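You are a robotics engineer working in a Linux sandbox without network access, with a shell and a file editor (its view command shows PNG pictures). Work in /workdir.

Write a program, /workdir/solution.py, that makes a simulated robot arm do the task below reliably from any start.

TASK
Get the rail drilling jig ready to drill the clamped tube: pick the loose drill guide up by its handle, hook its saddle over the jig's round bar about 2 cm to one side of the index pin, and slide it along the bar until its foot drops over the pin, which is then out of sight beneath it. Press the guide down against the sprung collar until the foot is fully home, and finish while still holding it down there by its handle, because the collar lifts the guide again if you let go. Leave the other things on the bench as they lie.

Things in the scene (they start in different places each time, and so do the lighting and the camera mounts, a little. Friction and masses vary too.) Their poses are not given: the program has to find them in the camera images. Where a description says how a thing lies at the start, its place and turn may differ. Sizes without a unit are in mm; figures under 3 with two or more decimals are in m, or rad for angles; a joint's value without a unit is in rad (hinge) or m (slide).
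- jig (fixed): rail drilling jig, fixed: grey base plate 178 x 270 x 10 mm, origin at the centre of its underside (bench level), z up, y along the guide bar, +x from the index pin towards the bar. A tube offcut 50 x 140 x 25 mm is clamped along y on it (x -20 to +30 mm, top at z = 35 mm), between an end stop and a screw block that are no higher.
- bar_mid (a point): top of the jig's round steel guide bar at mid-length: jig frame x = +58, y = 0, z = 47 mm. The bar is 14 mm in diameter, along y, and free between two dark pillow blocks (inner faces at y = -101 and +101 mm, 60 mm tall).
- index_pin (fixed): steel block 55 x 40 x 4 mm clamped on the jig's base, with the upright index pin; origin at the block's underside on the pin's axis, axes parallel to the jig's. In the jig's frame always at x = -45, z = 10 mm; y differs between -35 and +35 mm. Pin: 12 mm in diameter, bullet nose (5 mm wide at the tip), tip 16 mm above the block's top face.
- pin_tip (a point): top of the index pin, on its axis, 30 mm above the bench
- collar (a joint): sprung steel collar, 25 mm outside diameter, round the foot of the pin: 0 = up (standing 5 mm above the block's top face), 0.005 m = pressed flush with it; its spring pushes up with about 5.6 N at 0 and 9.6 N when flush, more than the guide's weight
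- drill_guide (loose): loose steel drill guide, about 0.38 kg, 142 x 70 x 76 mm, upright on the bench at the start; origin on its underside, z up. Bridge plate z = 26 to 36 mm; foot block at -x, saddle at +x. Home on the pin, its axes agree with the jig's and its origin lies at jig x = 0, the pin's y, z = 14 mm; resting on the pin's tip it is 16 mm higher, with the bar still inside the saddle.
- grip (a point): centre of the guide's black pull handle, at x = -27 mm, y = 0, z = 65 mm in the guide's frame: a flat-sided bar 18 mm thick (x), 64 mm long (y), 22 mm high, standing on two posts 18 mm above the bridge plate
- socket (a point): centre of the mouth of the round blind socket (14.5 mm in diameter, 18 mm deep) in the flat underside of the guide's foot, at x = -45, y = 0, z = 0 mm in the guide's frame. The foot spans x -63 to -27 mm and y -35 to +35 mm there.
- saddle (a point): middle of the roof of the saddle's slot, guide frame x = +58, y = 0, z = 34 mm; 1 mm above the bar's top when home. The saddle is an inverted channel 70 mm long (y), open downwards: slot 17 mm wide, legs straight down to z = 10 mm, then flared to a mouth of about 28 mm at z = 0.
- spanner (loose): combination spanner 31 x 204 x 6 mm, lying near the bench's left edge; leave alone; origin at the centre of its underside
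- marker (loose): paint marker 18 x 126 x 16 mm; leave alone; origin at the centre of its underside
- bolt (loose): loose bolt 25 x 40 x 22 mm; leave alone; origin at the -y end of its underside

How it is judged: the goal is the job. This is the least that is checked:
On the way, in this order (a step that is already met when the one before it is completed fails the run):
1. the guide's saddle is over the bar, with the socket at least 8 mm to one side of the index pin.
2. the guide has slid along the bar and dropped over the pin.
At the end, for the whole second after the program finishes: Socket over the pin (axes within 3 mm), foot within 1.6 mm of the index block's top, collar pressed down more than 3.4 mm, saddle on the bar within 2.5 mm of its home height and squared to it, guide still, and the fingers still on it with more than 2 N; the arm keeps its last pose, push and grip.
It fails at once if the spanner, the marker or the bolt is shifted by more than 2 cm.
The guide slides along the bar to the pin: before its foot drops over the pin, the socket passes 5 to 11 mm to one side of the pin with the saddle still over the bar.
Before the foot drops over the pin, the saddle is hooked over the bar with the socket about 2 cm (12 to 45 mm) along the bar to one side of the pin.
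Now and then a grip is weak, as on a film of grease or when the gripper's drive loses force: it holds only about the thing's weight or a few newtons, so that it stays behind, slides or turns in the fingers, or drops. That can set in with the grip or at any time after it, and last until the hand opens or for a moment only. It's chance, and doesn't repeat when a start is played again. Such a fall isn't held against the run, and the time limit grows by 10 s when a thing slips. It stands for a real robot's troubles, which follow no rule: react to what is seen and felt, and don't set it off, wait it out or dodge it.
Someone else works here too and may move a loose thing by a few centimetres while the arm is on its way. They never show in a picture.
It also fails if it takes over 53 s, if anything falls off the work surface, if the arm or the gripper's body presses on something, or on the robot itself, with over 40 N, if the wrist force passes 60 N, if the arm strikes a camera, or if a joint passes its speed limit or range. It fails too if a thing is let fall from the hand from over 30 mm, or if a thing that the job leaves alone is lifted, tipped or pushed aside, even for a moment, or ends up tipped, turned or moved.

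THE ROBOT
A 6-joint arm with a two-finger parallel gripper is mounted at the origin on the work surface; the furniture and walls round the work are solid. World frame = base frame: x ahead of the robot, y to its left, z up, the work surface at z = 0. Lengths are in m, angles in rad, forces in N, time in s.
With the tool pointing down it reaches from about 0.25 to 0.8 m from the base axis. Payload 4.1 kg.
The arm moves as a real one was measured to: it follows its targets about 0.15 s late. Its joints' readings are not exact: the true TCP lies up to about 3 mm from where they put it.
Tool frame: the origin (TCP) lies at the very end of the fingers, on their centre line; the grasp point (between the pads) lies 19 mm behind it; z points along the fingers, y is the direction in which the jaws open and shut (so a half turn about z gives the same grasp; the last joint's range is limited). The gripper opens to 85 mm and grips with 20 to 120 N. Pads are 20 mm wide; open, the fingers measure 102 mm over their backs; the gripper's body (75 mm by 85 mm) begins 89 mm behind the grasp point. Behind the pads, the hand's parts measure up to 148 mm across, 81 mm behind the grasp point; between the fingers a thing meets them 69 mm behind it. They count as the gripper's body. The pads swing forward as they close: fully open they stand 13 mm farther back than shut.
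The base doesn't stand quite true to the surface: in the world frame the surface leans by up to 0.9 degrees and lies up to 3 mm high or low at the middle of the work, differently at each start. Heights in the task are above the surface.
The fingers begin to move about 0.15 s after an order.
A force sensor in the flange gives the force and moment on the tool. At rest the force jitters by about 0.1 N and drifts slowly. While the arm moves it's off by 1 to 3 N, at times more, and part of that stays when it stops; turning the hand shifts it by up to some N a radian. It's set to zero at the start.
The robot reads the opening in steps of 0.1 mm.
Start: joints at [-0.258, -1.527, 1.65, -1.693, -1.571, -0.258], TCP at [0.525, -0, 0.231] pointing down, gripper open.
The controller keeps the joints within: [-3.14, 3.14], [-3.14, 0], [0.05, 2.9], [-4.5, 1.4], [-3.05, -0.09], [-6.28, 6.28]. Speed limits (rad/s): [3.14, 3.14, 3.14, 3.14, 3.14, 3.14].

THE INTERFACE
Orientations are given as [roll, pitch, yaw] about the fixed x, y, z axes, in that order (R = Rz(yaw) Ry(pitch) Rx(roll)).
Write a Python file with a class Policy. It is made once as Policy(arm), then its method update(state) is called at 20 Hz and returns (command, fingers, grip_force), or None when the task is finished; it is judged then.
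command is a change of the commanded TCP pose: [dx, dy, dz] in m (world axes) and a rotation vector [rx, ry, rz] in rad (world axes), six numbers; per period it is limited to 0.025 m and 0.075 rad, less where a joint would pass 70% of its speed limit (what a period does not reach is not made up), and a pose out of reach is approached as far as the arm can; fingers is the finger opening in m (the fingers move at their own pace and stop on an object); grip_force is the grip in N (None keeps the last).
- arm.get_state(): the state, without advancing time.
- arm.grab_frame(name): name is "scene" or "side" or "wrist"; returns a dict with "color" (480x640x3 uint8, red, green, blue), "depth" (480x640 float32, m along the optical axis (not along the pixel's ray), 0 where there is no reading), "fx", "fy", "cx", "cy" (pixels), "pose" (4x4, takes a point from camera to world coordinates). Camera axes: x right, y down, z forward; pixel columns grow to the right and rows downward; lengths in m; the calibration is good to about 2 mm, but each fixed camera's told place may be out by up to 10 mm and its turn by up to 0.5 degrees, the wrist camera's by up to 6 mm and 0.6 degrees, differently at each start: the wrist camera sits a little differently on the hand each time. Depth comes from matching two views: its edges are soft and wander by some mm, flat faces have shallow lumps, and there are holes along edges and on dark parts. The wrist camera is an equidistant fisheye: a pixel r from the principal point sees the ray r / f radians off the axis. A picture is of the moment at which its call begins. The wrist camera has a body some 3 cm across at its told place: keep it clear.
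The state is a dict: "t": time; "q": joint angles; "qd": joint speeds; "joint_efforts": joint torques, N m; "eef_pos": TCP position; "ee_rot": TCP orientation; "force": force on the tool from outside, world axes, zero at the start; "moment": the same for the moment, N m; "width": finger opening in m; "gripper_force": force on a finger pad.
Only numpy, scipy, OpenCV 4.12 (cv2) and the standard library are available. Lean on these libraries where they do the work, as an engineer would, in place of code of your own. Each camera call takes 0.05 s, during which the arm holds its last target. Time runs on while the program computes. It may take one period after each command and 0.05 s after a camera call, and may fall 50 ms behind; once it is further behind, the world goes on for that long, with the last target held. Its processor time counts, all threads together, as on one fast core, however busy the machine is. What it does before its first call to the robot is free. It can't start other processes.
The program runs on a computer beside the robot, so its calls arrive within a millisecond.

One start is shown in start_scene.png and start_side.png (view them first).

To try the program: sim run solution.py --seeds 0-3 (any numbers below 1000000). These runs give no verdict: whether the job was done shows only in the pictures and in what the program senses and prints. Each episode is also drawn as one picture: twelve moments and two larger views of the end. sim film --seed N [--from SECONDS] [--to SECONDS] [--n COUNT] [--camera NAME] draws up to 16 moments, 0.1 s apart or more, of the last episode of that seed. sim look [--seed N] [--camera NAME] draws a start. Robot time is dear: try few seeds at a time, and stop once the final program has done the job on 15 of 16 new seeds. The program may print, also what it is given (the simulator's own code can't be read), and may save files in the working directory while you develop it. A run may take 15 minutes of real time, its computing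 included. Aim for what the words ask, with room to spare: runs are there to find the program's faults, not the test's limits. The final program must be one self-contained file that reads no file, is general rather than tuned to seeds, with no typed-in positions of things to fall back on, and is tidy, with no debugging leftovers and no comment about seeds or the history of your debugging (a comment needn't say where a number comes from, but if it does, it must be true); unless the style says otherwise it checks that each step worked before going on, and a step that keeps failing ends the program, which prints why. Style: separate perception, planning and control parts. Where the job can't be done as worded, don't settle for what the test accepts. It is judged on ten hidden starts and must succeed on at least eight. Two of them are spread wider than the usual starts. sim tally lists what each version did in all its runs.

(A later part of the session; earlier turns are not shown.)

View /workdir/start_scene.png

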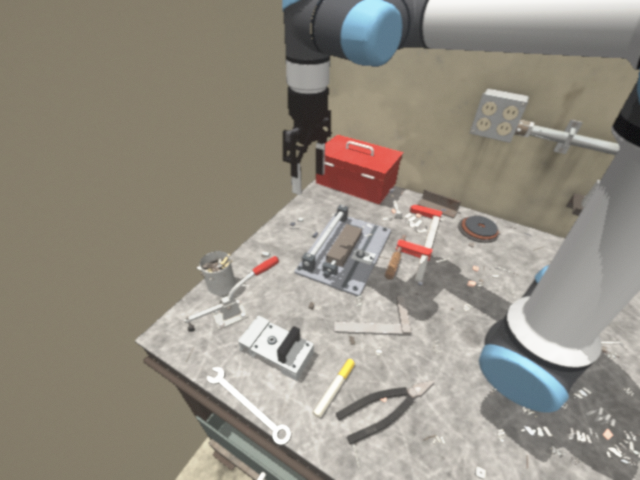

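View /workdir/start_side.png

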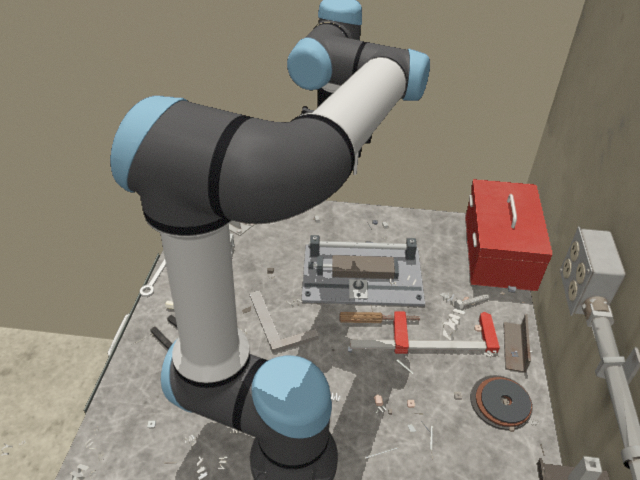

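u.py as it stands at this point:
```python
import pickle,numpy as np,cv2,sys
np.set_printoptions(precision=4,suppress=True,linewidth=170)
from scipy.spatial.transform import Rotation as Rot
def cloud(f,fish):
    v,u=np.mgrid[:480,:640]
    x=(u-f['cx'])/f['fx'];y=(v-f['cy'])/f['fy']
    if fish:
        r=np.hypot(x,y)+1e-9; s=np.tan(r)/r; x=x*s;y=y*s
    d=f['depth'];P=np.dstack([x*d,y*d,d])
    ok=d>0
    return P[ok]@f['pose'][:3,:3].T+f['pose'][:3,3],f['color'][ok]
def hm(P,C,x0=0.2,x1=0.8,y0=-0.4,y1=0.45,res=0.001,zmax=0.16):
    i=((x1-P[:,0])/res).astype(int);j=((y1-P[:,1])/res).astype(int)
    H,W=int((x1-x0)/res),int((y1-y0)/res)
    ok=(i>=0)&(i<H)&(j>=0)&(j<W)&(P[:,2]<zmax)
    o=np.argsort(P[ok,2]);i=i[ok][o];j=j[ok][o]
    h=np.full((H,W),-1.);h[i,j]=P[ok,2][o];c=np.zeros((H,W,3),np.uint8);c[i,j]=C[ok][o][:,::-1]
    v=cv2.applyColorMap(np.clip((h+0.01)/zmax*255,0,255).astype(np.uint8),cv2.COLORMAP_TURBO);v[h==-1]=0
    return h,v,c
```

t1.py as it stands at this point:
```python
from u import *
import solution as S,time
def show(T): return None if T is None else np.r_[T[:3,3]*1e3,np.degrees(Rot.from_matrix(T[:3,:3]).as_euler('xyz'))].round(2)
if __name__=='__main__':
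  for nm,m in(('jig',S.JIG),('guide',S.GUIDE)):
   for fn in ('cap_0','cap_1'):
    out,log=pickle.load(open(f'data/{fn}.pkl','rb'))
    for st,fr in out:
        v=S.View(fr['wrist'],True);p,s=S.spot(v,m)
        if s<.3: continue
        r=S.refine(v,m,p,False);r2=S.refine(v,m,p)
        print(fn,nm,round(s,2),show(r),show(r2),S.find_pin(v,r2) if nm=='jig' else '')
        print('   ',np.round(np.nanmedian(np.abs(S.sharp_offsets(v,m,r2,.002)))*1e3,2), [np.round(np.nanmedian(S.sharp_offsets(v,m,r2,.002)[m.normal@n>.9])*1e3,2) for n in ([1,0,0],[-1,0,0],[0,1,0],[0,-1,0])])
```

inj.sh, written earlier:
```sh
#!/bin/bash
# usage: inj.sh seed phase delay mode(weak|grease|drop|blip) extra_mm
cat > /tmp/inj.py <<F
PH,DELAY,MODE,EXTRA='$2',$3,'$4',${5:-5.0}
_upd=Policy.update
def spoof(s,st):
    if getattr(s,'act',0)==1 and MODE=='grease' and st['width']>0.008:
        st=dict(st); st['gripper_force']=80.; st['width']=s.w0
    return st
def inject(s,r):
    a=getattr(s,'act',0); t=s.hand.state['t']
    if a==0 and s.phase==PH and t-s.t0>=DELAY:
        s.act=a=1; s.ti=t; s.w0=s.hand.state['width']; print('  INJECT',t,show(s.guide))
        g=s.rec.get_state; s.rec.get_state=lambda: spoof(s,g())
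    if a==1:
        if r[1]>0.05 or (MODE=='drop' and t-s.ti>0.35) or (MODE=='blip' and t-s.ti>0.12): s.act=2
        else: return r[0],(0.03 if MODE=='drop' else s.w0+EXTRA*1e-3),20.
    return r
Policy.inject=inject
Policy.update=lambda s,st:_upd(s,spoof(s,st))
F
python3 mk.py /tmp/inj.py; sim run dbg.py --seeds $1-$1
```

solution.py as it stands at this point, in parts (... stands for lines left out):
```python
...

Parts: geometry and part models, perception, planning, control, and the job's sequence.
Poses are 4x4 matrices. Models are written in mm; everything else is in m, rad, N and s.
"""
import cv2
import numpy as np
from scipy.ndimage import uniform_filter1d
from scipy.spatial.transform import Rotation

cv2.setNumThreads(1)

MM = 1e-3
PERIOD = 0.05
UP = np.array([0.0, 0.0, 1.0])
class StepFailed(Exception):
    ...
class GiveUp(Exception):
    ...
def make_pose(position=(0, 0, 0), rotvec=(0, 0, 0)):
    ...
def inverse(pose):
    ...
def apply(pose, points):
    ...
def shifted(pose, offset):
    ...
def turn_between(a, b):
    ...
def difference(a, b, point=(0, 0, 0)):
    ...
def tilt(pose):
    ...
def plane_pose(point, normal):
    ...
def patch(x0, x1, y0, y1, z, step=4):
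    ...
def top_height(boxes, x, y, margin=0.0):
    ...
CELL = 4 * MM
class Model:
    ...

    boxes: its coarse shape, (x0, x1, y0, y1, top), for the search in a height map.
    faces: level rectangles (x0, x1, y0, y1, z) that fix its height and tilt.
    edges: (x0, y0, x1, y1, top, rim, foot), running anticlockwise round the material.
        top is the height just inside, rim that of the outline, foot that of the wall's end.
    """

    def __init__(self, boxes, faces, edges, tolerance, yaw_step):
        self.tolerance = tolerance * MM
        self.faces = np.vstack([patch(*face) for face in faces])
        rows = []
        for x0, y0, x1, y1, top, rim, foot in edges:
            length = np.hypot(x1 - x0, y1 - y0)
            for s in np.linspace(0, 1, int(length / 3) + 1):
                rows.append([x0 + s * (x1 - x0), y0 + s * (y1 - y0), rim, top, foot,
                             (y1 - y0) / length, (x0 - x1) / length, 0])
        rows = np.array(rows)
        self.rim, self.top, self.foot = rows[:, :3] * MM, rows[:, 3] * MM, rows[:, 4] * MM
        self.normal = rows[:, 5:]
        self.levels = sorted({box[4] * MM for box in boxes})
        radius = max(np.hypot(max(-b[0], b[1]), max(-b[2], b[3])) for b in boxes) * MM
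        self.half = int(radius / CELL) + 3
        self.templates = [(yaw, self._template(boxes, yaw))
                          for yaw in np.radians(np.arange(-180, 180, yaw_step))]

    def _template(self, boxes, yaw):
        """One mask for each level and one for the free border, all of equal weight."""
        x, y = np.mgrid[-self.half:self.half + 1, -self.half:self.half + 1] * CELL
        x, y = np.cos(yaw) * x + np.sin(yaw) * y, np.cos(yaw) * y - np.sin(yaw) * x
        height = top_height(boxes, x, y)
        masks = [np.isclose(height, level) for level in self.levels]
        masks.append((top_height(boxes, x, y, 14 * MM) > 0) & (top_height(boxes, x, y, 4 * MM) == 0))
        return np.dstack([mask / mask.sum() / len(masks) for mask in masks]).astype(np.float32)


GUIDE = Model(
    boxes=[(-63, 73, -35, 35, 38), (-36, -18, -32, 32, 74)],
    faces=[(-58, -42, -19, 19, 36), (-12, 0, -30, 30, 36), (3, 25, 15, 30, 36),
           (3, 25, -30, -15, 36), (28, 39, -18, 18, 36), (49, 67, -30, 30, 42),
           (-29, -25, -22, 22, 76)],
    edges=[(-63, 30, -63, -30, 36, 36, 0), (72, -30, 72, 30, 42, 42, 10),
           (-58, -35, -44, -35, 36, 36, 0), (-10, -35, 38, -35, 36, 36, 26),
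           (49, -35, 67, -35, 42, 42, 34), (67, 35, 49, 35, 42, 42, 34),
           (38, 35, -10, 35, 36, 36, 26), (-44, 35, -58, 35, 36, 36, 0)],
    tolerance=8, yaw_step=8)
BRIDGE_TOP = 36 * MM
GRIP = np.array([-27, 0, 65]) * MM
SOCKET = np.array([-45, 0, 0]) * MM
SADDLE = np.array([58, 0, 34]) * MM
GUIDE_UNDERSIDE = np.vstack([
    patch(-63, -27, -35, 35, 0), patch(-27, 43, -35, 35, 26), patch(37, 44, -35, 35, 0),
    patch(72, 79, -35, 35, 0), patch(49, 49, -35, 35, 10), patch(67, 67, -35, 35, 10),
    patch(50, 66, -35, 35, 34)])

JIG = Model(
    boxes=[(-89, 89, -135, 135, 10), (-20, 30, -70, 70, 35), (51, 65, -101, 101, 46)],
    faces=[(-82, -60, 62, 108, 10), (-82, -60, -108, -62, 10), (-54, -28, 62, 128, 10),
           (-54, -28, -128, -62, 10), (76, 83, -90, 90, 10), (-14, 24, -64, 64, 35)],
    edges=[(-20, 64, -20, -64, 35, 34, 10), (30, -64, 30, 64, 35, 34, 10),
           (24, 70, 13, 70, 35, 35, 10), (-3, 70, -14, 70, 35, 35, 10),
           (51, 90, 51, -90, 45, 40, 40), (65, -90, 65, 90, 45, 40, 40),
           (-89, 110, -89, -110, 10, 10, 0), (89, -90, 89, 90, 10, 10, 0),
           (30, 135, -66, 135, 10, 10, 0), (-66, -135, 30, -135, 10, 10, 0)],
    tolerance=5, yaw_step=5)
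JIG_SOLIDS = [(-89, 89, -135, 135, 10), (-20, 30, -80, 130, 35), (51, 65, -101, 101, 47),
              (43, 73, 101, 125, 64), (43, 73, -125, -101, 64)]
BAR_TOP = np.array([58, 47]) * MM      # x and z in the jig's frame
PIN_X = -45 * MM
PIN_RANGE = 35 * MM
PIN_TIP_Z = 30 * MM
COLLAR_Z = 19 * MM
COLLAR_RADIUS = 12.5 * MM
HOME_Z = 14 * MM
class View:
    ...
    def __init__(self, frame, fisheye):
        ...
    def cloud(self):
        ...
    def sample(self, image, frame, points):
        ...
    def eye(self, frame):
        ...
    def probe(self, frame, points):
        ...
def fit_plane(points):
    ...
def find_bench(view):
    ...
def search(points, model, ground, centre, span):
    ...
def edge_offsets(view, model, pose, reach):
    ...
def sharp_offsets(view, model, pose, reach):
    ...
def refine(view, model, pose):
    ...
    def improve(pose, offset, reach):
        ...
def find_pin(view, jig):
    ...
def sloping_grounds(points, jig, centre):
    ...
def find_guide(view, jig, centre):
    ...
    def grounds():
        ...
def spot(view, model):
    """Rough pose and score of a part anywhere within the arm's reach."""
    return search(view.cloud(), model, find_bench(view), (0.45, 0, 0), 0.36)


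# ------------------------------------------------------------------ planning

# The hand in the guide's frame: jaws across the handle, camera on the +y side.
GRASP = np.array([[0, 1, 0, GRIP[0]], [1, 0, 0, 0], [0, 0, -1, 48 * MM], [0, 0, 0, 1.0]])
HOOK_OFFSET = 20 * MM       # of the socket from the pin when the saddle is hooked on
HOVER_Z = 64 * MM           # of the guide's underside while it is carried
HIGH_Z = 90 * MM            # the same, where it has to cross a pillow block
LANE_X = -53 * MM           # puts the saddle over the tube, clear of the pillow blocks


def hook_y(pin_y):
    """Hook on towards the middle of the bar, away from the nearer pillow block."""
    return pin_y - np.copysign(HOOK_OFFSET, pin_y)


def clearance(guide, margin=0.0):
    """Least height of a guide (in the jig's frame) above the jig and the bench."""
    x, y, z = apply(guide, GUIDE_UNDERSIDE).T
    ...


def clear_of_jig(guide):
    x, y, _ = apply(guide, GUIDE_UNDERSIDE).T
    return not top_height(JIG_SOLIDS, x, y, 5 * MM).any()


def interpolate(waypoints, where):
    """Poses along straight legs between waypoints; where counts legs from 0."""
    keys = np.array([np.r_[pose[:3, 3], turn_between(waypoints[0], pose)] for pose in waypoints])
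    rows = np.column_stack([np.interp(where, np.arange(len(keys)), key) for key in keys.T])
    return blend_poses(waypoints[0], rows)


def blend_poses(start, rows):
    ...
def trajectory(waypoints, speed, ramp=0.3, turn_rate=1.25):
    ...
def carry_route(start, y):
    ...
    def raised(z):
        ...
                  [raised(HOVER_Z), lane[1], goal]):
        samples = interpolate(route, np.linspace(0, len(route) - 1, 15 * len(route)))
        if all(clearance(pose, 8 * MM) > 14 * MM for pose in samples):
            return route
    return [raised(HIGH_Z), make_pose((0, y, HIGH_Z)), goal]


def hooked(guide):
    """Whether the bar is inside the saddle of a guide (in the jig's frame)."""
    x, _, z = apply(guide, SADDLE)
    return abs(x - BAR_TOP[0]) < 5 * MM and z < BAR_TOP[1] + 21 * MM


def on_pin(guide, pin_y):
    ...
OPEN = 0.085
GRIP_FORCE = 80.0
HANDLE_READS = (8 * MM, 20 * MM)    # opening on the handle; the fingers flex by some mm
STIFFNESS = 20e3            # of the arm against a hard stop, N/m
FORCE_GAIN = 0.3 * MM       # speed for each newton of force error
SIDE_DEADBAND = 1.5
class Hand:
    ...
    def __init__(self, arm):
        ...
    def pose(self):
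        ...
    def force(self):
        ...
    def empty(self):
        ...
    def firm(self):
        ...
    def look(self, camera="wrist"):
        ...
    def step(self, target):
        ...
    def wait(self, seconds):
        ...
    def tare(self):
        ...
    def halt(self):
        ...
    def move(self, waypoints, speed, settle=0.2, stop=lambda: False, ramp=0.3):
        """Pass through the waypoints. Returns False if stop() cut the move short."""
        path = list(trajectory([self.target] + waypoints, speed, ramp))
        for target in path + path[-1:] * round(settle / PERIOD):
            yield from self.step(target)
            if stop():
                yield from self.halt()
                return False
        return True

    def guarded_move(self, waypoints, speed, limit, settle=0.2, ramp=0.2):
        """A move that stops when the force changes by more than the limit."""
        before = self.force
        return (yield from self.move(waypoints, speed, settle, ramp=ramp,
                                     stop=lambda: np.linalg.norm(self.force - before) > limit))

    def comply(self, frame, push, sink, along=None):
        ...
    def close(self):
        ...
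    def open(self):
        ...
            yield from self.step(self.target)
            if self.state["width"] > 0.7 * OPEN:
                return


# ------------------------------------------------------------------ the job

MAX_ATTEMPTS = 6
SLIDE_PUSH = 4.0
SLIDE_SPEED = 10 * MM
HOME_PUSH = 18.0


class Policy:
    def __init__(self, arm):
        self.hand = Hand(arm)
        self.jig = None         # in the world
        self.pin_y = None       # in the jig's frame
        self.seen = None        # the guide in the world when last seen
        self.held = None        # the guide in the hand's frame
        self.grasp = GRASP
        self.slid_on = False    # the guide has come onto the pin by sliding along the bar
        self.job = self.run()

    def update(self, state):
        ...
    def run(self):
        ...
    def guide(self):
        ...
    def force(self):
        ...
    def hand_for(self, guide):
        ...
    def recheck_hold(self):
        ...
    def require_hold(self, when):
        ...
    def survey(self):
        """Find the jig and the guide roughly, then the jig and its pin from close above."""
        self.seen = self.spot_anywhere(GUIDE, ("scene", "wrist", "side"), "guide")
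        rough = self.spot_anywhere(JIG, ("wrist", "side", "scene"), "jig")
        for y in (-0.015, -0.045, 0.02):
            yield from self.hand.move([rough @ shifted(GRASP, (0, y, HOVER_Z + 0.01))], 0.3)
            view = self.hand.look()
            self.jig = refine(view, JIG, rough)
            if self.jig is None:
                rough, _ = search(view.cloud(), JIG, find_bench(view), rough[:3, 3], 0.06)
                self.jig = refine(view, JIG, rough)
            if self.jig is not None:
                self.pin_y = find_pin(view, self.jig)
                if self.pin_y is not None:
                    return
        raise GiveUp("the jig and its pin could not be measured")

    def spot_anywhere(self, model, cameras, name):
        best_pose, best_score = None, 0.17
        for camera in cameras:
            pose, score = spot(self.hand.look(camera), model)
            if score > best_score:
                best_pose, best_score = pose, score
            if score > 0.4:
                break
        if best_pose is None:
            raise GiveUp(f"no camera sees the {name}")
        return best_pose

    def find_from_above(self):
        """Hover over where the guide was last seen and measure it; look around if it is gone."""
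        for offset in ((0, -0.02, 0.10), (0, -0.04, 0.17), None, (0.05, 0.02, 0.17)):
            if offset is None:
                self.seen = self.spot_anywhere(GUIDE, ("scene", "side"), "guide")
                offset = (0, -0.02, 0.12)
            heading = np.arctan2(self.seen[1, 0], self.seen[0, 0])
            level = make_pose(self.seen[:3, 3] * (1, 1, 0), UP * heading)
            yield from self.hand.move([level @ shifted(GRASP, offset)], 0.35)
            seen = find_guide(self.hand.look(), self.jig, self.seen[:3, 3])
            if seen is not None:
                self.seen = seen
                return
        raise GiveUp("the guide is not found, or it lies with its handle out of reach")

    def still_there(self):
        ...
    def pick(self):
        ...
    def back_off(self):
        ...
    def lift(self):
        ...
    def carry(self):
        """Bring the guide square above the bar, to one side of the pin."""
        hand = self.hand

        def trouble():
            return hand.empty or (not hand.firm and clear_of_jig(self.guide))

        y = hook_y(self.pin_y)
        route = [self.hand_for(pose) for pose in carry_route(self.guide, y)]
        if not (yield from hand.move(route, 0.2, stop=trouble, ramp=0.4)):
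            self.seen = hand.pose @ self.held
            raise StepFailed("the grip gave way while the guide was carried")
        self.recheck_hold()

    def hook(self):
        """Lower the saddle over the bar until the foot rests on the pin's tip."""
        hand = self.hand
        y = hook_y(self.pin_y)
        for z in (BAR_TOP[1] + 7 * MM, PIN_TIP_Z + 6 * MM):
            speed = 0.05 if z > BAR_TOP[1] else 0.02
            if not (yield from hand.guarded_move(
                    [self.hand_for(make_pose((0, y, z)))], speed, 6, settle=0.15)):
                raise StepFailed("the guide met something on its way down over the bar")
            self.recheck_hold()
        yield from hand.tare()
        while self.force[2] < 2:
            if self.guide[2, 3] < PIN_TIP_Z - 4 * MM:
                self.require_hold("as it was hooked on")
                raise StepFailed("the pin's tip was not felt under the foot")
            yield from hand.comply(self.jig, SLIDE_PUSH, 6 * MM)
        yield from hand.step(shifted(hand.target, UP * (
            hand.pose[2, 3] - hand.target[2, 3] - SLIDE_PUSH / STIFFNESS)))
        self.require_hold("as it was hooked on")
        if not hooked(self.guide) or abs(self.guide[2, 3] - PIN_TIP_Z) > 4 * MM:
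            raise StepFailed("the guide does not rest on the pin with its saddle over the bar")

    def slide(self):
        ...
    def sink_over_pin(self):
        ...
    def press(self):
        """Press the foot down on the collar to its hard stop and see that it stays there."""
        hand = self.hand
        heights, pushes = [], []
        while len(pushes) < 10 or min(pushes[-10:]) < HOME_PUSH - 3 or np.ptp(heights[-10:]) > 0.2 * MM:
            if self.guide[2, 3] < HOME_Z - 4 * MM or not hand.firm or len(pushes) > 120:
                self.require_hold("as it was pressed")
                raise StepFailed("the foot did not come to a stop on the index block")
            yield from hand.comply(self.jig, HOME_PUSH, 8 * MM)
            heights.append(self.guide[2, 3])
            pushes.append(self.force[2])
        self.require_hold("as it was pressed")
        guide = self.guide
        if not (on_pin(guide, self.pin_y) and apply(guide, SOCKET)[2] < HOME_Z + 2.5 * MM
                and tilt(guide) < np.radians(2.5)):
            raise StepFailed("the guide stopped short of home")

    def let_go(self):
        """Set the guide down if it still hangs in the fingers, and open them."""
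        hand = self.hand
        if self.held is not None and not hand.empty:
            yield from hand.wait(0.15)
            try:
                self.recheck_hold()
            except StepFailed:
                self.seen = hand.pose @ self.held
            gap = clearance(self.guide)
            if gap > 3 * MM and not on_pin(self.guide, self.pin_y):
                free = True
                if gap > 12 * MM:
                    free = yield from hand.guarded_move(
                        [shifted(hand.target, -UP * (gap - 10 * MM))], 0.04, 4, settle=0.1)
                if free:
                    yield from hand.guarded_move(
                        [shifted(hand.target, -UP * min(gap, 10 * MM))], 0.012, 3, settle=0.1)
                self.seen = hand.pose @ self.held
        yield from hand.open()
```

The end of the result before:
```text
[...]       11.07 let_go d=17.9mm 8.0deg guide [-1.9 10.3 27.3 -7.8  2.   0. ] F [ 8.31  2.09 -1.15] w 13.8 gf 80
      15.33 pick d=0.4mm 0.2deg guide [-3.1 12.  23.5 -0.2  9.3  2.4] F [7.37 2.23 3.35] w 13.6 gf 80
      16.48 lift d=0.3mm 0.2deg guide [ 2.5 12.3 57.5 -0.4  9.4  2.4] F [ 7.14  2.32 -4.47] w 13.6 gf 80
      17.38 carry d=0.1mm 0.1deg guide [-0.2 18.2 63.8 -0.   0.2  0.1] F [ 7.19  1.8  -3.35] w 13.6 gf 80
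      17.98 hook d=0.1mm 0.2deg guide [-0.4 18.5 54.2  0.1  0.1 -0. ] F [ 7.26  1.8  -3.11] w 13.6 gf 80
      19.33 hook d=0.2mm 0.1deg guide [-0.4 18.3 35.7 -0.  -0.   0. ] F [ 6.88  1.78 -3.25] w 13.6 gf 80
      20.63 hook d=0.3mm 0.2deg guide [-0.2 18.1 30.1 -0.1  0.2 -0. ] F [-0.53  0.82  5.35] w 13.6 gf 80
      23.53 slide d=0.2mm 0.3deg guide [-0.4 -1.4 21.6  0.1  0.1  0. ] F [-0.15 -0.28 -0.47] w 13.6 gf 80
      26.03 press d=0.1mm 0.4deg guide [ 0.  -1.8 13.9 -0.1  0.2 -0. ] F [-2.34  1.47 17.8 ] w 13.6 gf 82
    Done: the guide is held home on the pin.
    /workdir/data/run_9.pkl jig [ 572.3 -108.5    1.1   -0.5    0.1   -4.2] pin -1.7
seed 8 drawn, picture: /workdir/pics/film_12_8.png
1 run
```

```bash
cd /workdir; cat > fr.py <<'E'
from u import *
import solution as S
fr,log,jig,pin=pickle.load(open(f'data/run_{sys.argv[1]}.pkl','rb'))
print([(i,n,round(st['t'],2)) for i,(st,n,f) in enumerate(fr)])
im=[fr[int(i)][2]['color'][...,::-1] for i in sys.argv[2:]]
while len(im)%2: im.append(im[0]*0)
cv2.imwrite('pics/t.png',np.vstack([np.hstack(im[i:i+2]) for i in range(0,len(im),2)]))
E
python3 fr.py 9 0 1 4 5 6 8
```

View /workdir/pics/t.png

```text
[(0, 'scene', 0.0), (1, 'wrist', 0.28), (2, 'wrist', 2.46), (3, 'wrist', 2.51), (4, 'wrist', 3.81), (5, 'wrist', 4.62), (6, 'wrist', 5.52), (7, 'wrist', 6.32), (8, 'wrist', 7.07), (9, 'wrist', 9.57), (10, 'wrist', 10.17), (11, 'wrist', 11.07), (12, 'wrist', 11.92), (13, 'wrist', 12.92), (14, 'wrist', 13.63), (15, 'wrist', 14.53), (16, 'wrist', 15.33), (17, 'wrist', 16.48), (18, 'wrist', 17.38), (19, 'wrist', 17.98), (20, 'wrist', 19.33), (21, 'wrist', 20.63), (22, 'wrist', 23.53), (23, 'wrist', 26.03)]
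```

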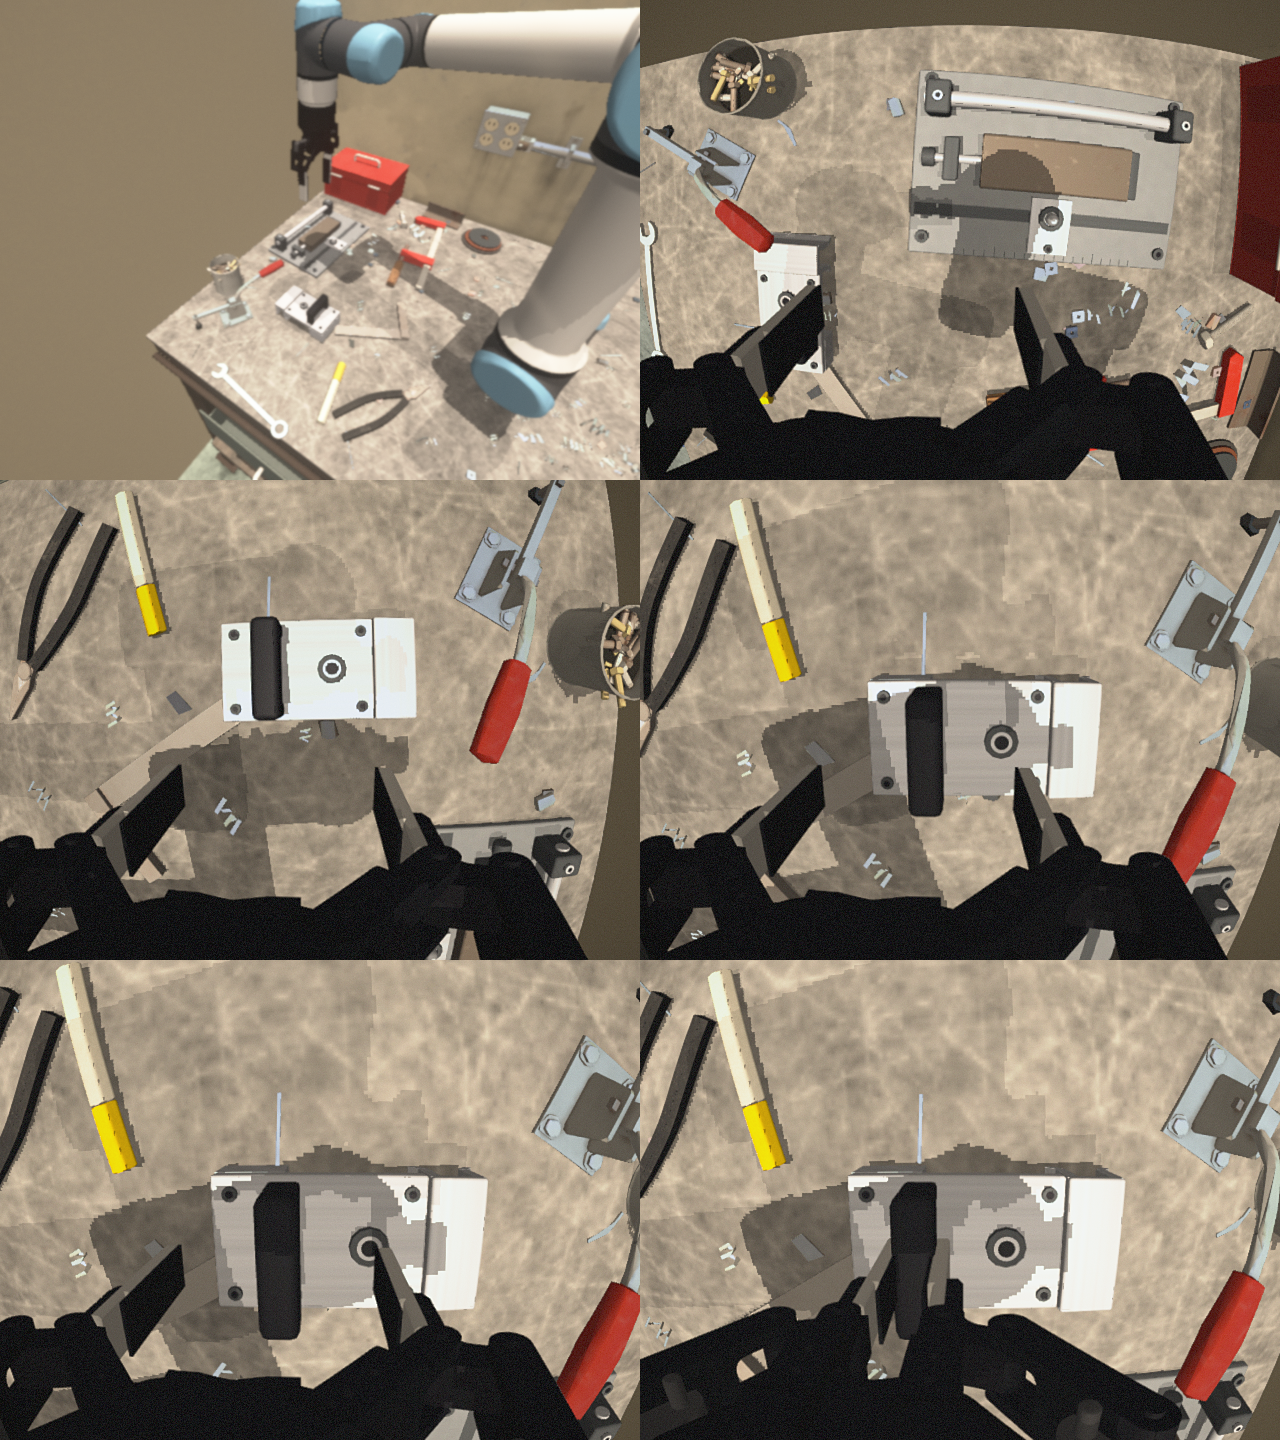

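```bash
cd /workdir; python3 - <<'E'
s=open('solution.py').read()
def rep(a,b):
    global s
    assert s.count(a)==1,(s.count(a),a)
    s=s.replace(a,b)
def between(a,b,new):
    global s
    i=s.index(a);j=s.index(b,i) if b else len(s)
    s=s[:i]+new+s[j:]
rep("        self.tolerance = tolerance * MM\n","        self.boxes = boxes\n        self.tolerance = tolerance * MM\n")
rep("[(yaw, self._template(boxes, yaw))","[(yaw, self._template(yaw))")
rep("def _template(self, boxes, yaw):","def _template(self, yaw):")
between("        height = top_height(boxes, x, y)\n        masks","        return np.dstack",
'''        height, near, far = (top_height(self.boxes, x, y, margin * MM) for margin in (0, 4, 14))
        masks = [np.isclose(height, level) for level in self.levels] + [(far > 0) & (near == 0)]
''')
rep('''(0.45, 0, 0), 0.36)
''','''(0.45, 0, 0), 0.4)


def find_clutter(views, guide, jig):
    """Points, in the jig's frame, on whatever else stands up from the bench."""
    points = np.vstack([view.cloud() for view in views])
    reach = np.hypot(points[:, 0], points[:, 1])
    points = points[(points[:, 2] > 0.025) & (points[:, 2] < 0.17) & (reach > 0.22) & (reach < 0.85)]
    cells, counts = np.unique(np.rint(points / 0.008).astype(int), axis=0, return_counts=True)
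    points = cells[counts >= 4] * 0.008
    for pose, boxes in ((guide, GUIDE.boxes), (jig, JIG_SOLIDS)):
        x, y, z = apply(inverse(pose), points).T
        points = points[z > top_height(boxes, x, y, 0.025) + 0.02]
    return apply(inverse(jig), points)
''')
rep('''LANE_X = -53 * MM           # puts the saddle over the tube, clear of the pillow blocks
''','''LANE_X = -53 * MM           # puts the saddle over the tube, clear of the pillow blocks
# Guide, handle and hand as boxes in the guide's frame: low corner, high corner.
CARRIED = np.array([[(-63, -35, 0), (79, 35, 42)], [(-45, -32, 42), (-9, 32, 85)],
                    [(-70, -20, 85), (16, 20, 115)], [(-95, -38, 115), (41, 38, 200)]]) * MM
''')
between("def interpolate(","def hooked(",'''def interpolate(waypoints, times, ticks, smoothing=1):
    """Poses at the ticks along straight legs between timed waypoints, averaged over some ticks."""
    keys = np.array([np.r_[pose[:3, 3], turn_between(waypoints[0], pose)] for pose in waypoints])
    rows = np.column_stack([np.interp(ticks, times, key) for key in keys.T])
    rows = uniform_filter1d(rows, smoothing, axis=0, mode="nearest")
    poses = np.tile(np.eye(4), (len(rows), 1, 1))
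    poses[:, :3, 3] = rows[:, :3]
    poses[:, :3, :3] = Rotation.from_rotvec(rows[:, 3:]).as_matrix() @ waypoints[0][:3, :3]
    return poses


def trajectory(waypoints, speed, ramp, turn_rate=1.25):
    """One pose per period through the waypoints, with ramps and slightly rounded corners."""
    legs = [difference(a, b) for a, b in zip(waypoints, waypoints[1:])]
    times = np.cumsum([0] + [max(way / speed, turn / turn_rate, 1e-6) for way, turn in legs])
    half = round(ramp / PERIOD / 2)
    ticks = np.arange(1 - half, np.ceil(times[-1] / PERIOD) + half + 1) * PERIOD
    return list(interpolate(waypoints, times, ticks, 2 * half + 1))


def carry_route(start, y, clutter):
    """Guide poses in the jig's frame from start to above the hooking place.

    Takes the route that keeps best clear of the clutter; short and low ones are preferred.
    """
    def raised(z):
        return shifted(start, UP * max(z - apply(start, GUIDE_UNDERSIDE)[:, 2].min(), 0))

    def cost(route):
        poses = interpolate(route, range(len(route)), np.linspace(0, len(route) - 1, 10 * len(route)))
        if any(clearance(pose, 8 * MM) < 14 * MM for pose in poses):
            return np.inf
        local = np.array([apply(inverse(pose), clutter) for pose in poses])[:, :, None]
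        met = ((local > CARRIED[:, 0] - 0.01) & (local < CARRIED[:, 1] + 0.01)).all(axis=3)
        length = np.linalg.norm(np.diff(poses[:, :3, 3], axis=0), axis=1).sum()
        return met.any(axis=(0, 2)).sum() + 40 * length + 400 * (poses[:, 2, 3].max() - HOVER_Z)

    side = np.sign(start[1, 3])
    low, goal = raised(HOVER_Z - 0.02), make_pose((0, y, HOVER_Z))
    entry = make_pose((LANE_X, side * 0.17, HOVER_Z))
    turn_in = make_pose((LANE_X, y + side * 0.02, HOVER_Z))
    routes = [[raised(HIGH_Z), make_pose((0, y, HIGH_Z)), goal], [raised(HOVER_Z), goal],
              [raised(HOVER_Z), turn_in, goal], [low, entry, turn_in, goal]]
    if clear_of_jig(start):
        for back in (0.03, 0.06, 0.09, 0.12):
            drawn_back = low @ make_pose((-back, 0, 0))
            wide = shifted(entry, (min(drawn_back[0, 3] - LANE_X, 0), -side * 0.04, 0))
            routes.append([low, drawn_back, wide, turn_in, goal])
    return min(routes, key=cost)


def squared(guide):
    """A guide (in the jig's frame) turned about its socket until it is square to the jig."""
    return make_pose(apply(guide, SOCKET) - SOCKET)


''')
rep("path = list(trajectory([self.target] + waypoints, speed, ramp))","path = trajectory([self.target] + waypoints, speed, ramp)")
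rep('''    def guarded_move(''','''    def travel(self, goal):
        """A quick move through free space. If the arm was held back, go on from where it is."""
        yield from self.move([goal], 0.33)
        way, turn = difference(self.target, self.pose)
        if way > 6 * MM or turn > 0.04:
            yield from self.wait(0.3)
            self.target = self.pose

    def guarded_move(''')
rep("yield from self.hand.move([rough @ shifted(GRASP, (0, y, HOVER_Z + 0.01))], 0.3)","yield from self.hand.travel(rough @ shifted(GRASP, (0, y, HOVER_Z + 0.01)))")
rep("yield from self.hand.move([level @ shifted(GRASP, offset)], 0.35)","yield from self.hand.travel(level @ shifted(GRASP, offset))")
rep("((0, -0.02, 0.10), (0, -0.04, 0.17)","((0, -0.02, 0.11), (0, -0.04, 0.17)")
rep('''        self.seen = self.spot_anywhere(GUIDE, ("scene", "wrist", "side"), "guide")
        rough = self.spot_anywhere(JIG, ("wrist", "side", "scene"), "jig")
''','''        scene, wrist, side = (self.hand.look(camera) for camera in ("scene", "wrist", "side"))
        self.seen = spot(GUIDE, [scene, wrist, side])
        rough = spot(JIG, [wrist, side, scene])
''')
rep('''                if self.pin_y is not None:
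''','''                if self.pin_y is not None:
                    self.clutter = find_clutter([scene, wrist], self.seen, self.jig)
''')
between("    def spot_anywhere(","    def find_from_above","")
rep('''self.spot_anywhere(GUIDE, ("scene", "side"), "guide")''','''spot(GUIDE, [self.hand.look("scene"), self.hand.look("side")])''')
between("def spot(","def find_clutter",'''def spot(model, views):
    """Rough pose of a part anywhere within the arm's reach, from the first view that is clear."""
    best_pose, best_score = None, 0.17
    for view in views:
        pose, score = search(view.cloud(), model, find_bench(view), (0.45, 0, 0), 0.4)
        if score > best_score:
            best_pose, best_score = pose, score
        if score > 0.4:
            break
    if best_pose is None:
        raise GiveUp(f"no camera sees the {model.name}")
    return best_pose


''')
rep("def __init__(self, boxes, faces, edges, tolerance, yaw_step):\n","def __init__(self, name, boxes, faces, edges, tolerance, yaw_step):\n        self.name = name\n")
rep("GUIDE = Model(\n",'GUIDE = Model(\n    name="drill guide",\n')
rep("JIG = Model(\n",'JIG = Model(\n    name="jig",\n')
rep('''        self.seen = None        #''','''        self.clutter = None     # in the jig's frame
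        self.tip_z = None       # the foot's height in the jig's frame when it met the pin's tip
        self.seen = None        #''')
rep("carry_route(self.guide, y)]","carry_route(self.guide, y, self.clutter)]")
rep('''with its saddle over the bar")
''','''with its saddle over the bar")
        self.tip_z = apply(self.guide, SOCKET)[2]
''')
rep('''        heights, pushes = [], []
''','''        if difference(self.guide, squared(self.guide))[1] > np.radians(1):
            if not (yield from hand.guarded_move([self.hand_for(squared(self.guide))], 0.012, 20)):
                raise StepFailed("the guide could not be squared on the pin")
        heights, pushes = [], []
''')
between("        guide = self.guide\n        if not (on_pin","    def let_go",'''        guide = self.guide
        short = (PIN_TIP_Z - HOME_Z) - (self.tip_z - apply(guide, SOCKET)[2])
        if not on_pin(guide, self.pin_y) or short > 1.3 * MM or tilt(guide) > np.radians(1.5):
            raise StepFailed("the guide stopped short of home")

''')
between("    def let_go",None,'''    def let_go(self):
        """Lower the guide until it rests on something, if it is still held, and open the hand."""
        hand = self.hand
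        last_gap = np.inf
        while self.held is not None and not hand.empty:
            yield from hand.wait(0.1)
            try:
                self.recheck_hold()
            except StepFailed:
                self.seen = hand.pose @ self.held
            gap = clearance(self.guide)
            if gap < 4 * MM or gap > last_gap - 2 * MM or on_pin(self.guide, self.pin_y):
                break
            last_gap = gap
            way, speed = (gap - 8 * MM, 0.03) if gap > 12 * MM else (gap, 0.012)
            yield from hand.guarded_move([shifted(hand.target, -UP * way)], speed, 5, settle=0.1)
        yield from hand.open()
''')
rep("MAX_ATTEMPTS = 6","MAX_ATTEMPTS = 8")
open('solution.py','w').write(s)
E
cat > t2.py <<'E'
from u import *
import solution as S,time
from t1 import show
ims=[]
for k in range(1,10):
    fr,log,jig,pin=pickle.load(open(f'data/run_{k}.pkl','rb'))
    vs=[S.View(f,n=='wrist') for st,n,f in fr[:2]]
    sc=[round(S.search(v.cloud(),m,S.find_bench(v),(.45,0,0),.4)[1],2) for v,m in zip(vs,(S.GUIDE,S.JIG))]
    g=S.spot(S.GUIDE,vs);t=time.process_time();cl=S.find_clutter(vs,g,jig);t1=time.process_time()
    start=[l[2] for l in log if l[0]=='carry'][0]
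    r=S.carry_route(start,S.hook_y(pin),cl);t2=time.process_time()
    print(k,sc,len(cl),round(t1-t,3),round(t2-t1,3),[show(p)[:3].round().tolist() for p in r])
    im=np.zeros((450,600,3),'u1');px=lambda P:np.c_[300-P[:,1]*800,(0.8-P[:,0])*800].astype('i')
    for p,z in zip(px(S.apply(jig,cl)),cl[:,2]): cv2.circle(im,tuple(map(int,p)),3,(255,0,0) if z<.05 else (0,255,0) if z<.09 else (0,0,255),-1)
    for b in S.JIG_SOLIDS: cv2.polylines(im,[px(S.apply(jig,np.array([[b[0],b[2],0],[b[1],b[2],0],[b[1],b[3],0],[b[0],b[3],0]])/1e3))],1,(200,200,200))
    for p in r: cv2.polylines(im,[px(S.apply(jig@p,np.array([[-63,-35,0],[79,-35,0],[79,35,0],[-63,35,0]])/1e3))],1,(0,255,255))
    ims.append(im)
cv2.imwrite('pics/t.png',np.vstack([np.hstack(ims[i:i+3]) for i in (0,3,6)]))
E
OMP_NUM_THREADS=1 OPENBLAS_NUM_THREADS=1 python3 t2.py
```

View /workdir/pics/t.png

```text
1 [0.72, 0.78] 3262 0.029 0.162 [[-78.0, 292.0, 44.0], [-53.0, 170.0, 64.0], [-53.0, 35.0, 64.0], [0.0, 15.0, 64.0]]
2 [0.59, 0.82] 3006 0.027 0.158 [[-109.0, 260.0, 44.0], [-178.0, 202.0, 44.0], [-178.0, 130.0, 64.0], [-53.0, 14.0, 64.0], [0.0, -6.0, 64.0]]
3 [0.69, 0.74] 3220 0.028 0.163 [[-44.0, 262.0, 64.0], [-53.0, 12.0, 64.0], [0.0, -8.0, 64.0]]
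4 [0.65, 0.76] 3073 0.028 0.162 [[-82.0, 417.0, 44.0], [-111.0, 410.0, 44.0], [-111.0, 130.0, 64.0], [-53.0, 10.0, 64.0], [0.0, -10.0, 64.0]]
5 [0.62, 0.74] 3035 0.027 0.152 [[-77.0, 298.0, 44.0], [-106.0, 302.0, 44.0], [-106.0, 130.0, 64.0], [-53.0, 5.0, 64.0], [0.0, -15.0, 64.0]]
6 [0.67, 0.8] 3035 0.03 0.159 [[-154.0, 228.0, 44.0], [-181.0, 216.0, 44.0], [-181.0, 130.0, 64.0], [-53.0, 36.0, 64.0], [0.0, 16.0, 64.0]]
7 [0.74, 0.81] 2961 0.028 0.153 [[-134.0, 284.0, 64.0], [-53.0, 13.0, 64.0], [0.0, -7.0, 64.0]]
8 [0.74, 0.66] 3025 0.032 0.144 [[22.0, 327.0, 44.0], [-53.0, 170.0, 64.0], [-53.0, 38.0, 64.0], [0.0, 18.0, 64.0]]
9 [0.52, 0.82] 2764 0.025 0.144 [[-162.0, 269.0, 49.0], [-53.0, 170.0, 64.0], [-53.0, 38.0, 64.0], [0.0, 18.0, 64.0]]
```

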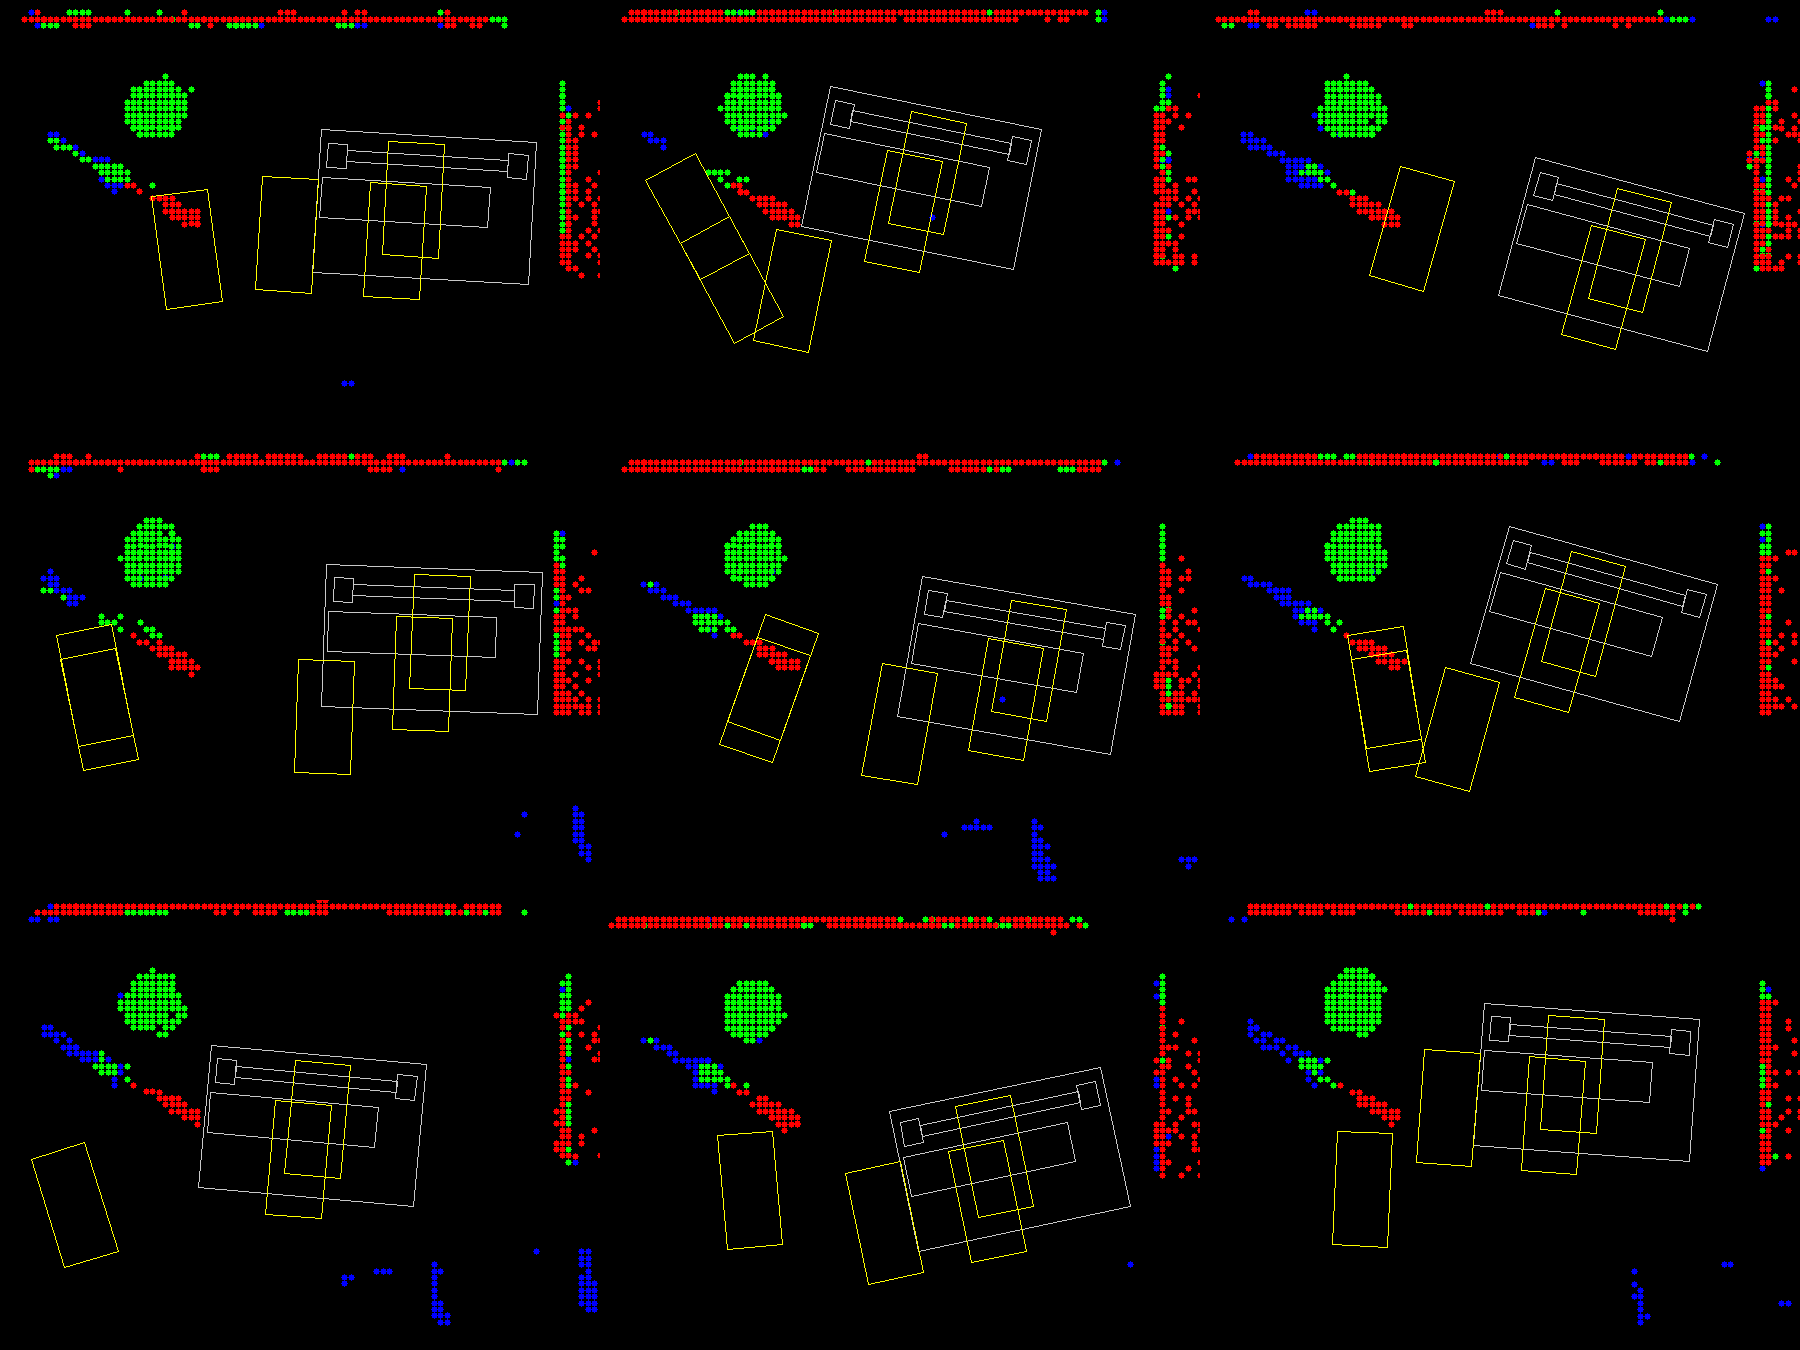

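```bash
cd /workdir; python3 - <<'E'
s=open('solution.py').read()
a='''        local = np.array([apply(inverse(pose), clutter) for pose in poses])[:, :, None]
'''
assert a in s
s=s.replace(a,'''        near = clutter[cdist(clutter[:, :2], poses[:, :2, 3]).min(axis=1) < 0.12]
        local = np.array([apply(inverse(pose), near) for pose in poses])[:, :, None]
''').replace("from scipy.spatial.transform","from scipy.spatial.distance import cdist\nfrom scipy.spatial.transform")
open('solution.py','w').write(s)
E
./inj.sh 9 lift 0.0 grease 4.7; ./inj.sh 10 slide 0.5 grease 4.2; ./inj.sh 11 press 0.8 grease 4.2
```

```text
seed 9: ran (23.94 s, 0.89 s of it while the program computed)
  peaks (forces smoothed over 0.04 s; joint_speed as a share of its limit): {'wrist_N': 15.0, 'joint_speed': 0.42}; upsets: ['drill_guide was moved 22 mm at 4.2 s']
  printed:
      7.39 pick d=2.9mm 0.3deg guide [-79.8 356.   -0.9   0.   -0.2   6.1] F [-3.12  4.25  7.36] w 13.6 gf 81
      INJECT 7.3917 [-79.8 356.   -0.9   0.   -0.2   6.1]
      8.14 lift d=14.6mm 0.1deg guide [-80.1 356.1  -0.9  -0.1  -0.2   6.2] F [-2.83  3.94 -1.31] w 13.6 gf 80
    8.1 s: the guide slipped as it was lifted (15 mm, 0 degrees).
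      8.29 let_go d=0.2mm 0.1deg guide [-80.1 356.1  -0.7   0.   -0.2   6.2] F [-2.48  3.7  -0.78] w 13.6 gf 80
      10.19 pick d=0.7mm 0.4deg guide [-79.7 356.   -0.8   0.   -0.1   6.1] F [-3.03  3.72  7.5 ] w 13.6 gf 81
      10.94 lift d=0.1mm 0.1deg guide [-79.9 355.9  13.5  -0.   -0.1   6.1] F [-1.9   3.74 -4.26] w 13.6 gf 80
      13.84 carry d=0.1mm 0.1deg guide [-0.9 17.4 63.7  0.   0.1 -0. ] F [-2.05  3.78 -3.87] w 13.6 gf 80
      14.49 hook d=0.1mm 0.2deg guide [-0.2 17.  53.9 -0.1  0.   0. ] F [-1.76  3.45 -3.46] w 13.6 gf 80
      15.84 hook d=0.2mm 0.3deg guide [-0.3 17.3 35.7  0.3 -0.  -0. ] F [-1.61  3.68 -3.5 ] w 13.6 gf 80
      17.19 hook d=0.2mm 0.3deg guide [-0.2 17.1 29.9  0.   0.1 -0.1] F [-1.06  1.33  6.49] w 13.6 gf 80
      20.09 slide d=0.2mm 0.3deg guide [-0.2 -2.7 21.5  0.3  0.   0.1] F [-0.48  0.09 -0.16] w 13.6 gf 80
      22.59 press d=0.1mm 0.2deg guide [ 0.1 -3.1 13.8  0.1  0.1 -0.1] F [-2.2   2.44 17.61] w 13.6 gf 82
    Done: the guide is held home on the pin.
    /workdir/data/run_10.pkl jig [576.4 -64.1   1.   -0.1   0.7  14.8] pin -3.0
seed 9 drawn, picture: /workdir/pics/film_13_9.png
1 run
seed 10: ran (35.83 s, 0.98 s of it while the program computed)
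  peaks (forces smoothed over 0.04 s; joint_speed as a share of its limit): {'wrist_N': 15.17, 'joint_speed': 0.43}
  printed:
      6.82 pick d=3.4mm 0.2deg guide [-34.1 228.8   1.1  -0.1  -0.   23.2] F [ 1.45 -2.73  7.  ] w 14.1 gf 80
      7.57 lift d=0.1mm 0.3deg guide [-34.3 228.7  15.5  -0.2   0.2  23.1] F [ 1.63 -2.56 -3.36] w 14.1 gf 79
      9.67 carry d=0.3mm 0.2deg guide [-0.8 12.  63.6 -0.1 -0.1  0.1] F [ 1.08 -2.32 -3.18] w 14.1 gf 79
      10.27 hook d=0.1mm 0.3deg guide [-0.3 12.1 54.1  0.3  0.1 -0. ] F [ 1.05 -2.78 -3.03] w 14.1 gf 79
      11.57 hook d=0.0mm 0.2deg guide [-0.2 11.8 35.9 -0.1  0.   0. ] F [ 1.77 -3.1  -2.78] w 14.1 gf 79
      12.87 hook d=0.3mm 0.2deg guide [-0.1 12.  30.2 -0.   0.2  0.1] F [-0.77 -0.56  5.99] w 14.1 gf 80
      INJECT 13.3667 [-0.1 14.9 30.4 -0.1  0.1  0. ]
      21.22 slide d=7.5mm 6.9deg guide [-0.7 19.6 30.9 -6.9  1.4  0.1] F [ 1.47 -0.86  6.84] w 14.1 gf 80
    21.2 s: the guide slipped as it slid along the bar (8 mm, 7 degrees).
      21.37 let_go d=0.1mm 0.1deg guide [-0.8 19.5 30.9 -6.8  1.4  0.2] F [ 1.33 -0.86  7.18] w 14.1 gf 80
      21.97 let_go d=1.3mm 0.9deg guide [-0.7 20.  30.2 -6.1  1.8  0.6] F [ 0.5  -0.57  8.69] w 14.1 gf 80
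      23.82 pick d=0.8mm 0.3deg guide [-3.5 23.8 24.4 -0.   9.6  0.2] F [0.89 0.01 5.53] w 14.3 gf 81
      24.97 lift d=0.1mm 0.2deg guide [ 1.9 23.8 58.4 -0.1  9.7  0.1] F [-0.5   0.07 -0.94] w 14.3 gf 80
      25.87 carry d=0.4mm 0.3deg guide [-0.3 12.  63.8  0.3  0.1  0.2] F [ 0.07  0.24 -0.26] w 14.3 gf 80
      26.47 hook d=0.1mm 0.0deg guide [-0.3 11.9 54.1  0.   0.  -0. ] F [-0.43 -0.07 -0.32] w 14.3 gf 80
      27.77 hook d=0.2mm 0.2deg guide [-0.3 11.8 36.  -0.1  0.1  0.1] F [-0.32 -0.32 -0.07] w 14.3 gf 80
      29.07 hook d=0.4mm 0.1deg guide [-0.2 12.  30.2 -0.1  0.2  0. ] F [-0.8  -0.08  4.78] w 14.3 gf 81
      31.97 slide d=0.4mm 0.1deg guide [-0.2 31.6 21.8 -0.1  0.1  0.1] F [ 0.96  0.03 -0.02] w 14.3 gf 80
      34.42 press d=0.3mm 0.4deg guide [ 0.  31.5 14.3 -0.1  0.3 -0.1] F [-2.15  1.78 17.3 ] w 14.3 gf 82
    Done: the guide is held home on the pin.
    /workdir/data/run_11.pkl jig [573.4 -82.3  -3.3   0.1   0.9  12.1] pin 31.8
seed 10 drawn, picture: /workdir/pics/film_14_10.png
1 run
seed 11: ran (25.58 s, 0.88 s of it while the program computed)
  peaks (forces smoothed over 0.04 s; joint_speed as a share of its limit): {'wrist_N': 14.83, 'joint_speed': 0.48}
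  printed:
      6.58 pick d=3.0mm 0.2deg guide [-28.4 239.5   1.8   0.1  -0.2   7.1] F [1.24 1.31 6.61] w 14.0 gf 80
      7.33 lift d=0.2mm 0.2deg guide [-28.6 239.3  16.2   0.   -0.1   7.2] F [ 1.56  1.61 -4.16] w 14.0 gf 79
      9.58 carry d=0.3mm 0.2deg guide [ -1.  -10.6  63.5   0.2  -0.1  -0. ] F [ 1.55  1.3  -4.07] w 14.0 gf 79
      10.18 hook d=0.1mm 0.3deg guide [ -0.4 -11.1  54.1  -0.2   0.1  -0. ] F [ 1.64  1.38 -3.11] w 14.0 gf 79
      11.53 hook d=0.1mm 0.1deg guide [ -0.4 -10.9  35.7  -0.    0.1  -0.1] F [ 2.05  1.48 -3.83] w 14.0 gf 79
      12.93 hook d=0.2mm 0.4deg guide [ -0.3 -10.8  29.5   0.3   0.1   0.1] F [-1.42 -0.45  5.96] w 14.0 gf 80
      15.78 slide d=0.1mm 0.2deg guide [-0.4  8.9 21.9  0.2 -0.   0.1] F [ 0.12 -0.49  0.21] w 14.0 gf 79
      INJECT 16.5833 [-0.1  8.8 17.1  0.2 -0.1  0.1]
      19.23 press d=4.3mm 1.1deg guide [-0.7  8.7 13.8  0.1  0.9 -0.2] F [0.29 0.17 9.82] w 14.0 gf 80
    19.2 s: the guide slipped as it was pressed (4 mm, 1 degrees).
      19.38 let_go d=0.2mm 0.2deg guide [-0.6  8.8 13.8  0.1  0.8 -0.1] F [0.05 0.3  9.63] w 14.0 gf 80
      21.23 pick d=0.5mm 0.3deg guide [-1.8  8.4 16.4 -0.2  3.5 -1. ] F [-0.43  0.38  5.5 ] w 14.0 gf 81
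      24.23 press d=0.2mm 0.5deg guide [-1.5  9.3 13.8  0.3  0.2 -0. ] F [-2.22  1.49 17.49] w 14.0 gf 82
    Done: the guide is held home on the pin.
    /workdir/data/run_12.pkl jig [ 531.4 -143.4   -2.8   -0.6   -0.8  -12.3] pin 9.0
seed 11 drawn, picture: /workdir/pics/film_15_11.png
1 run
```

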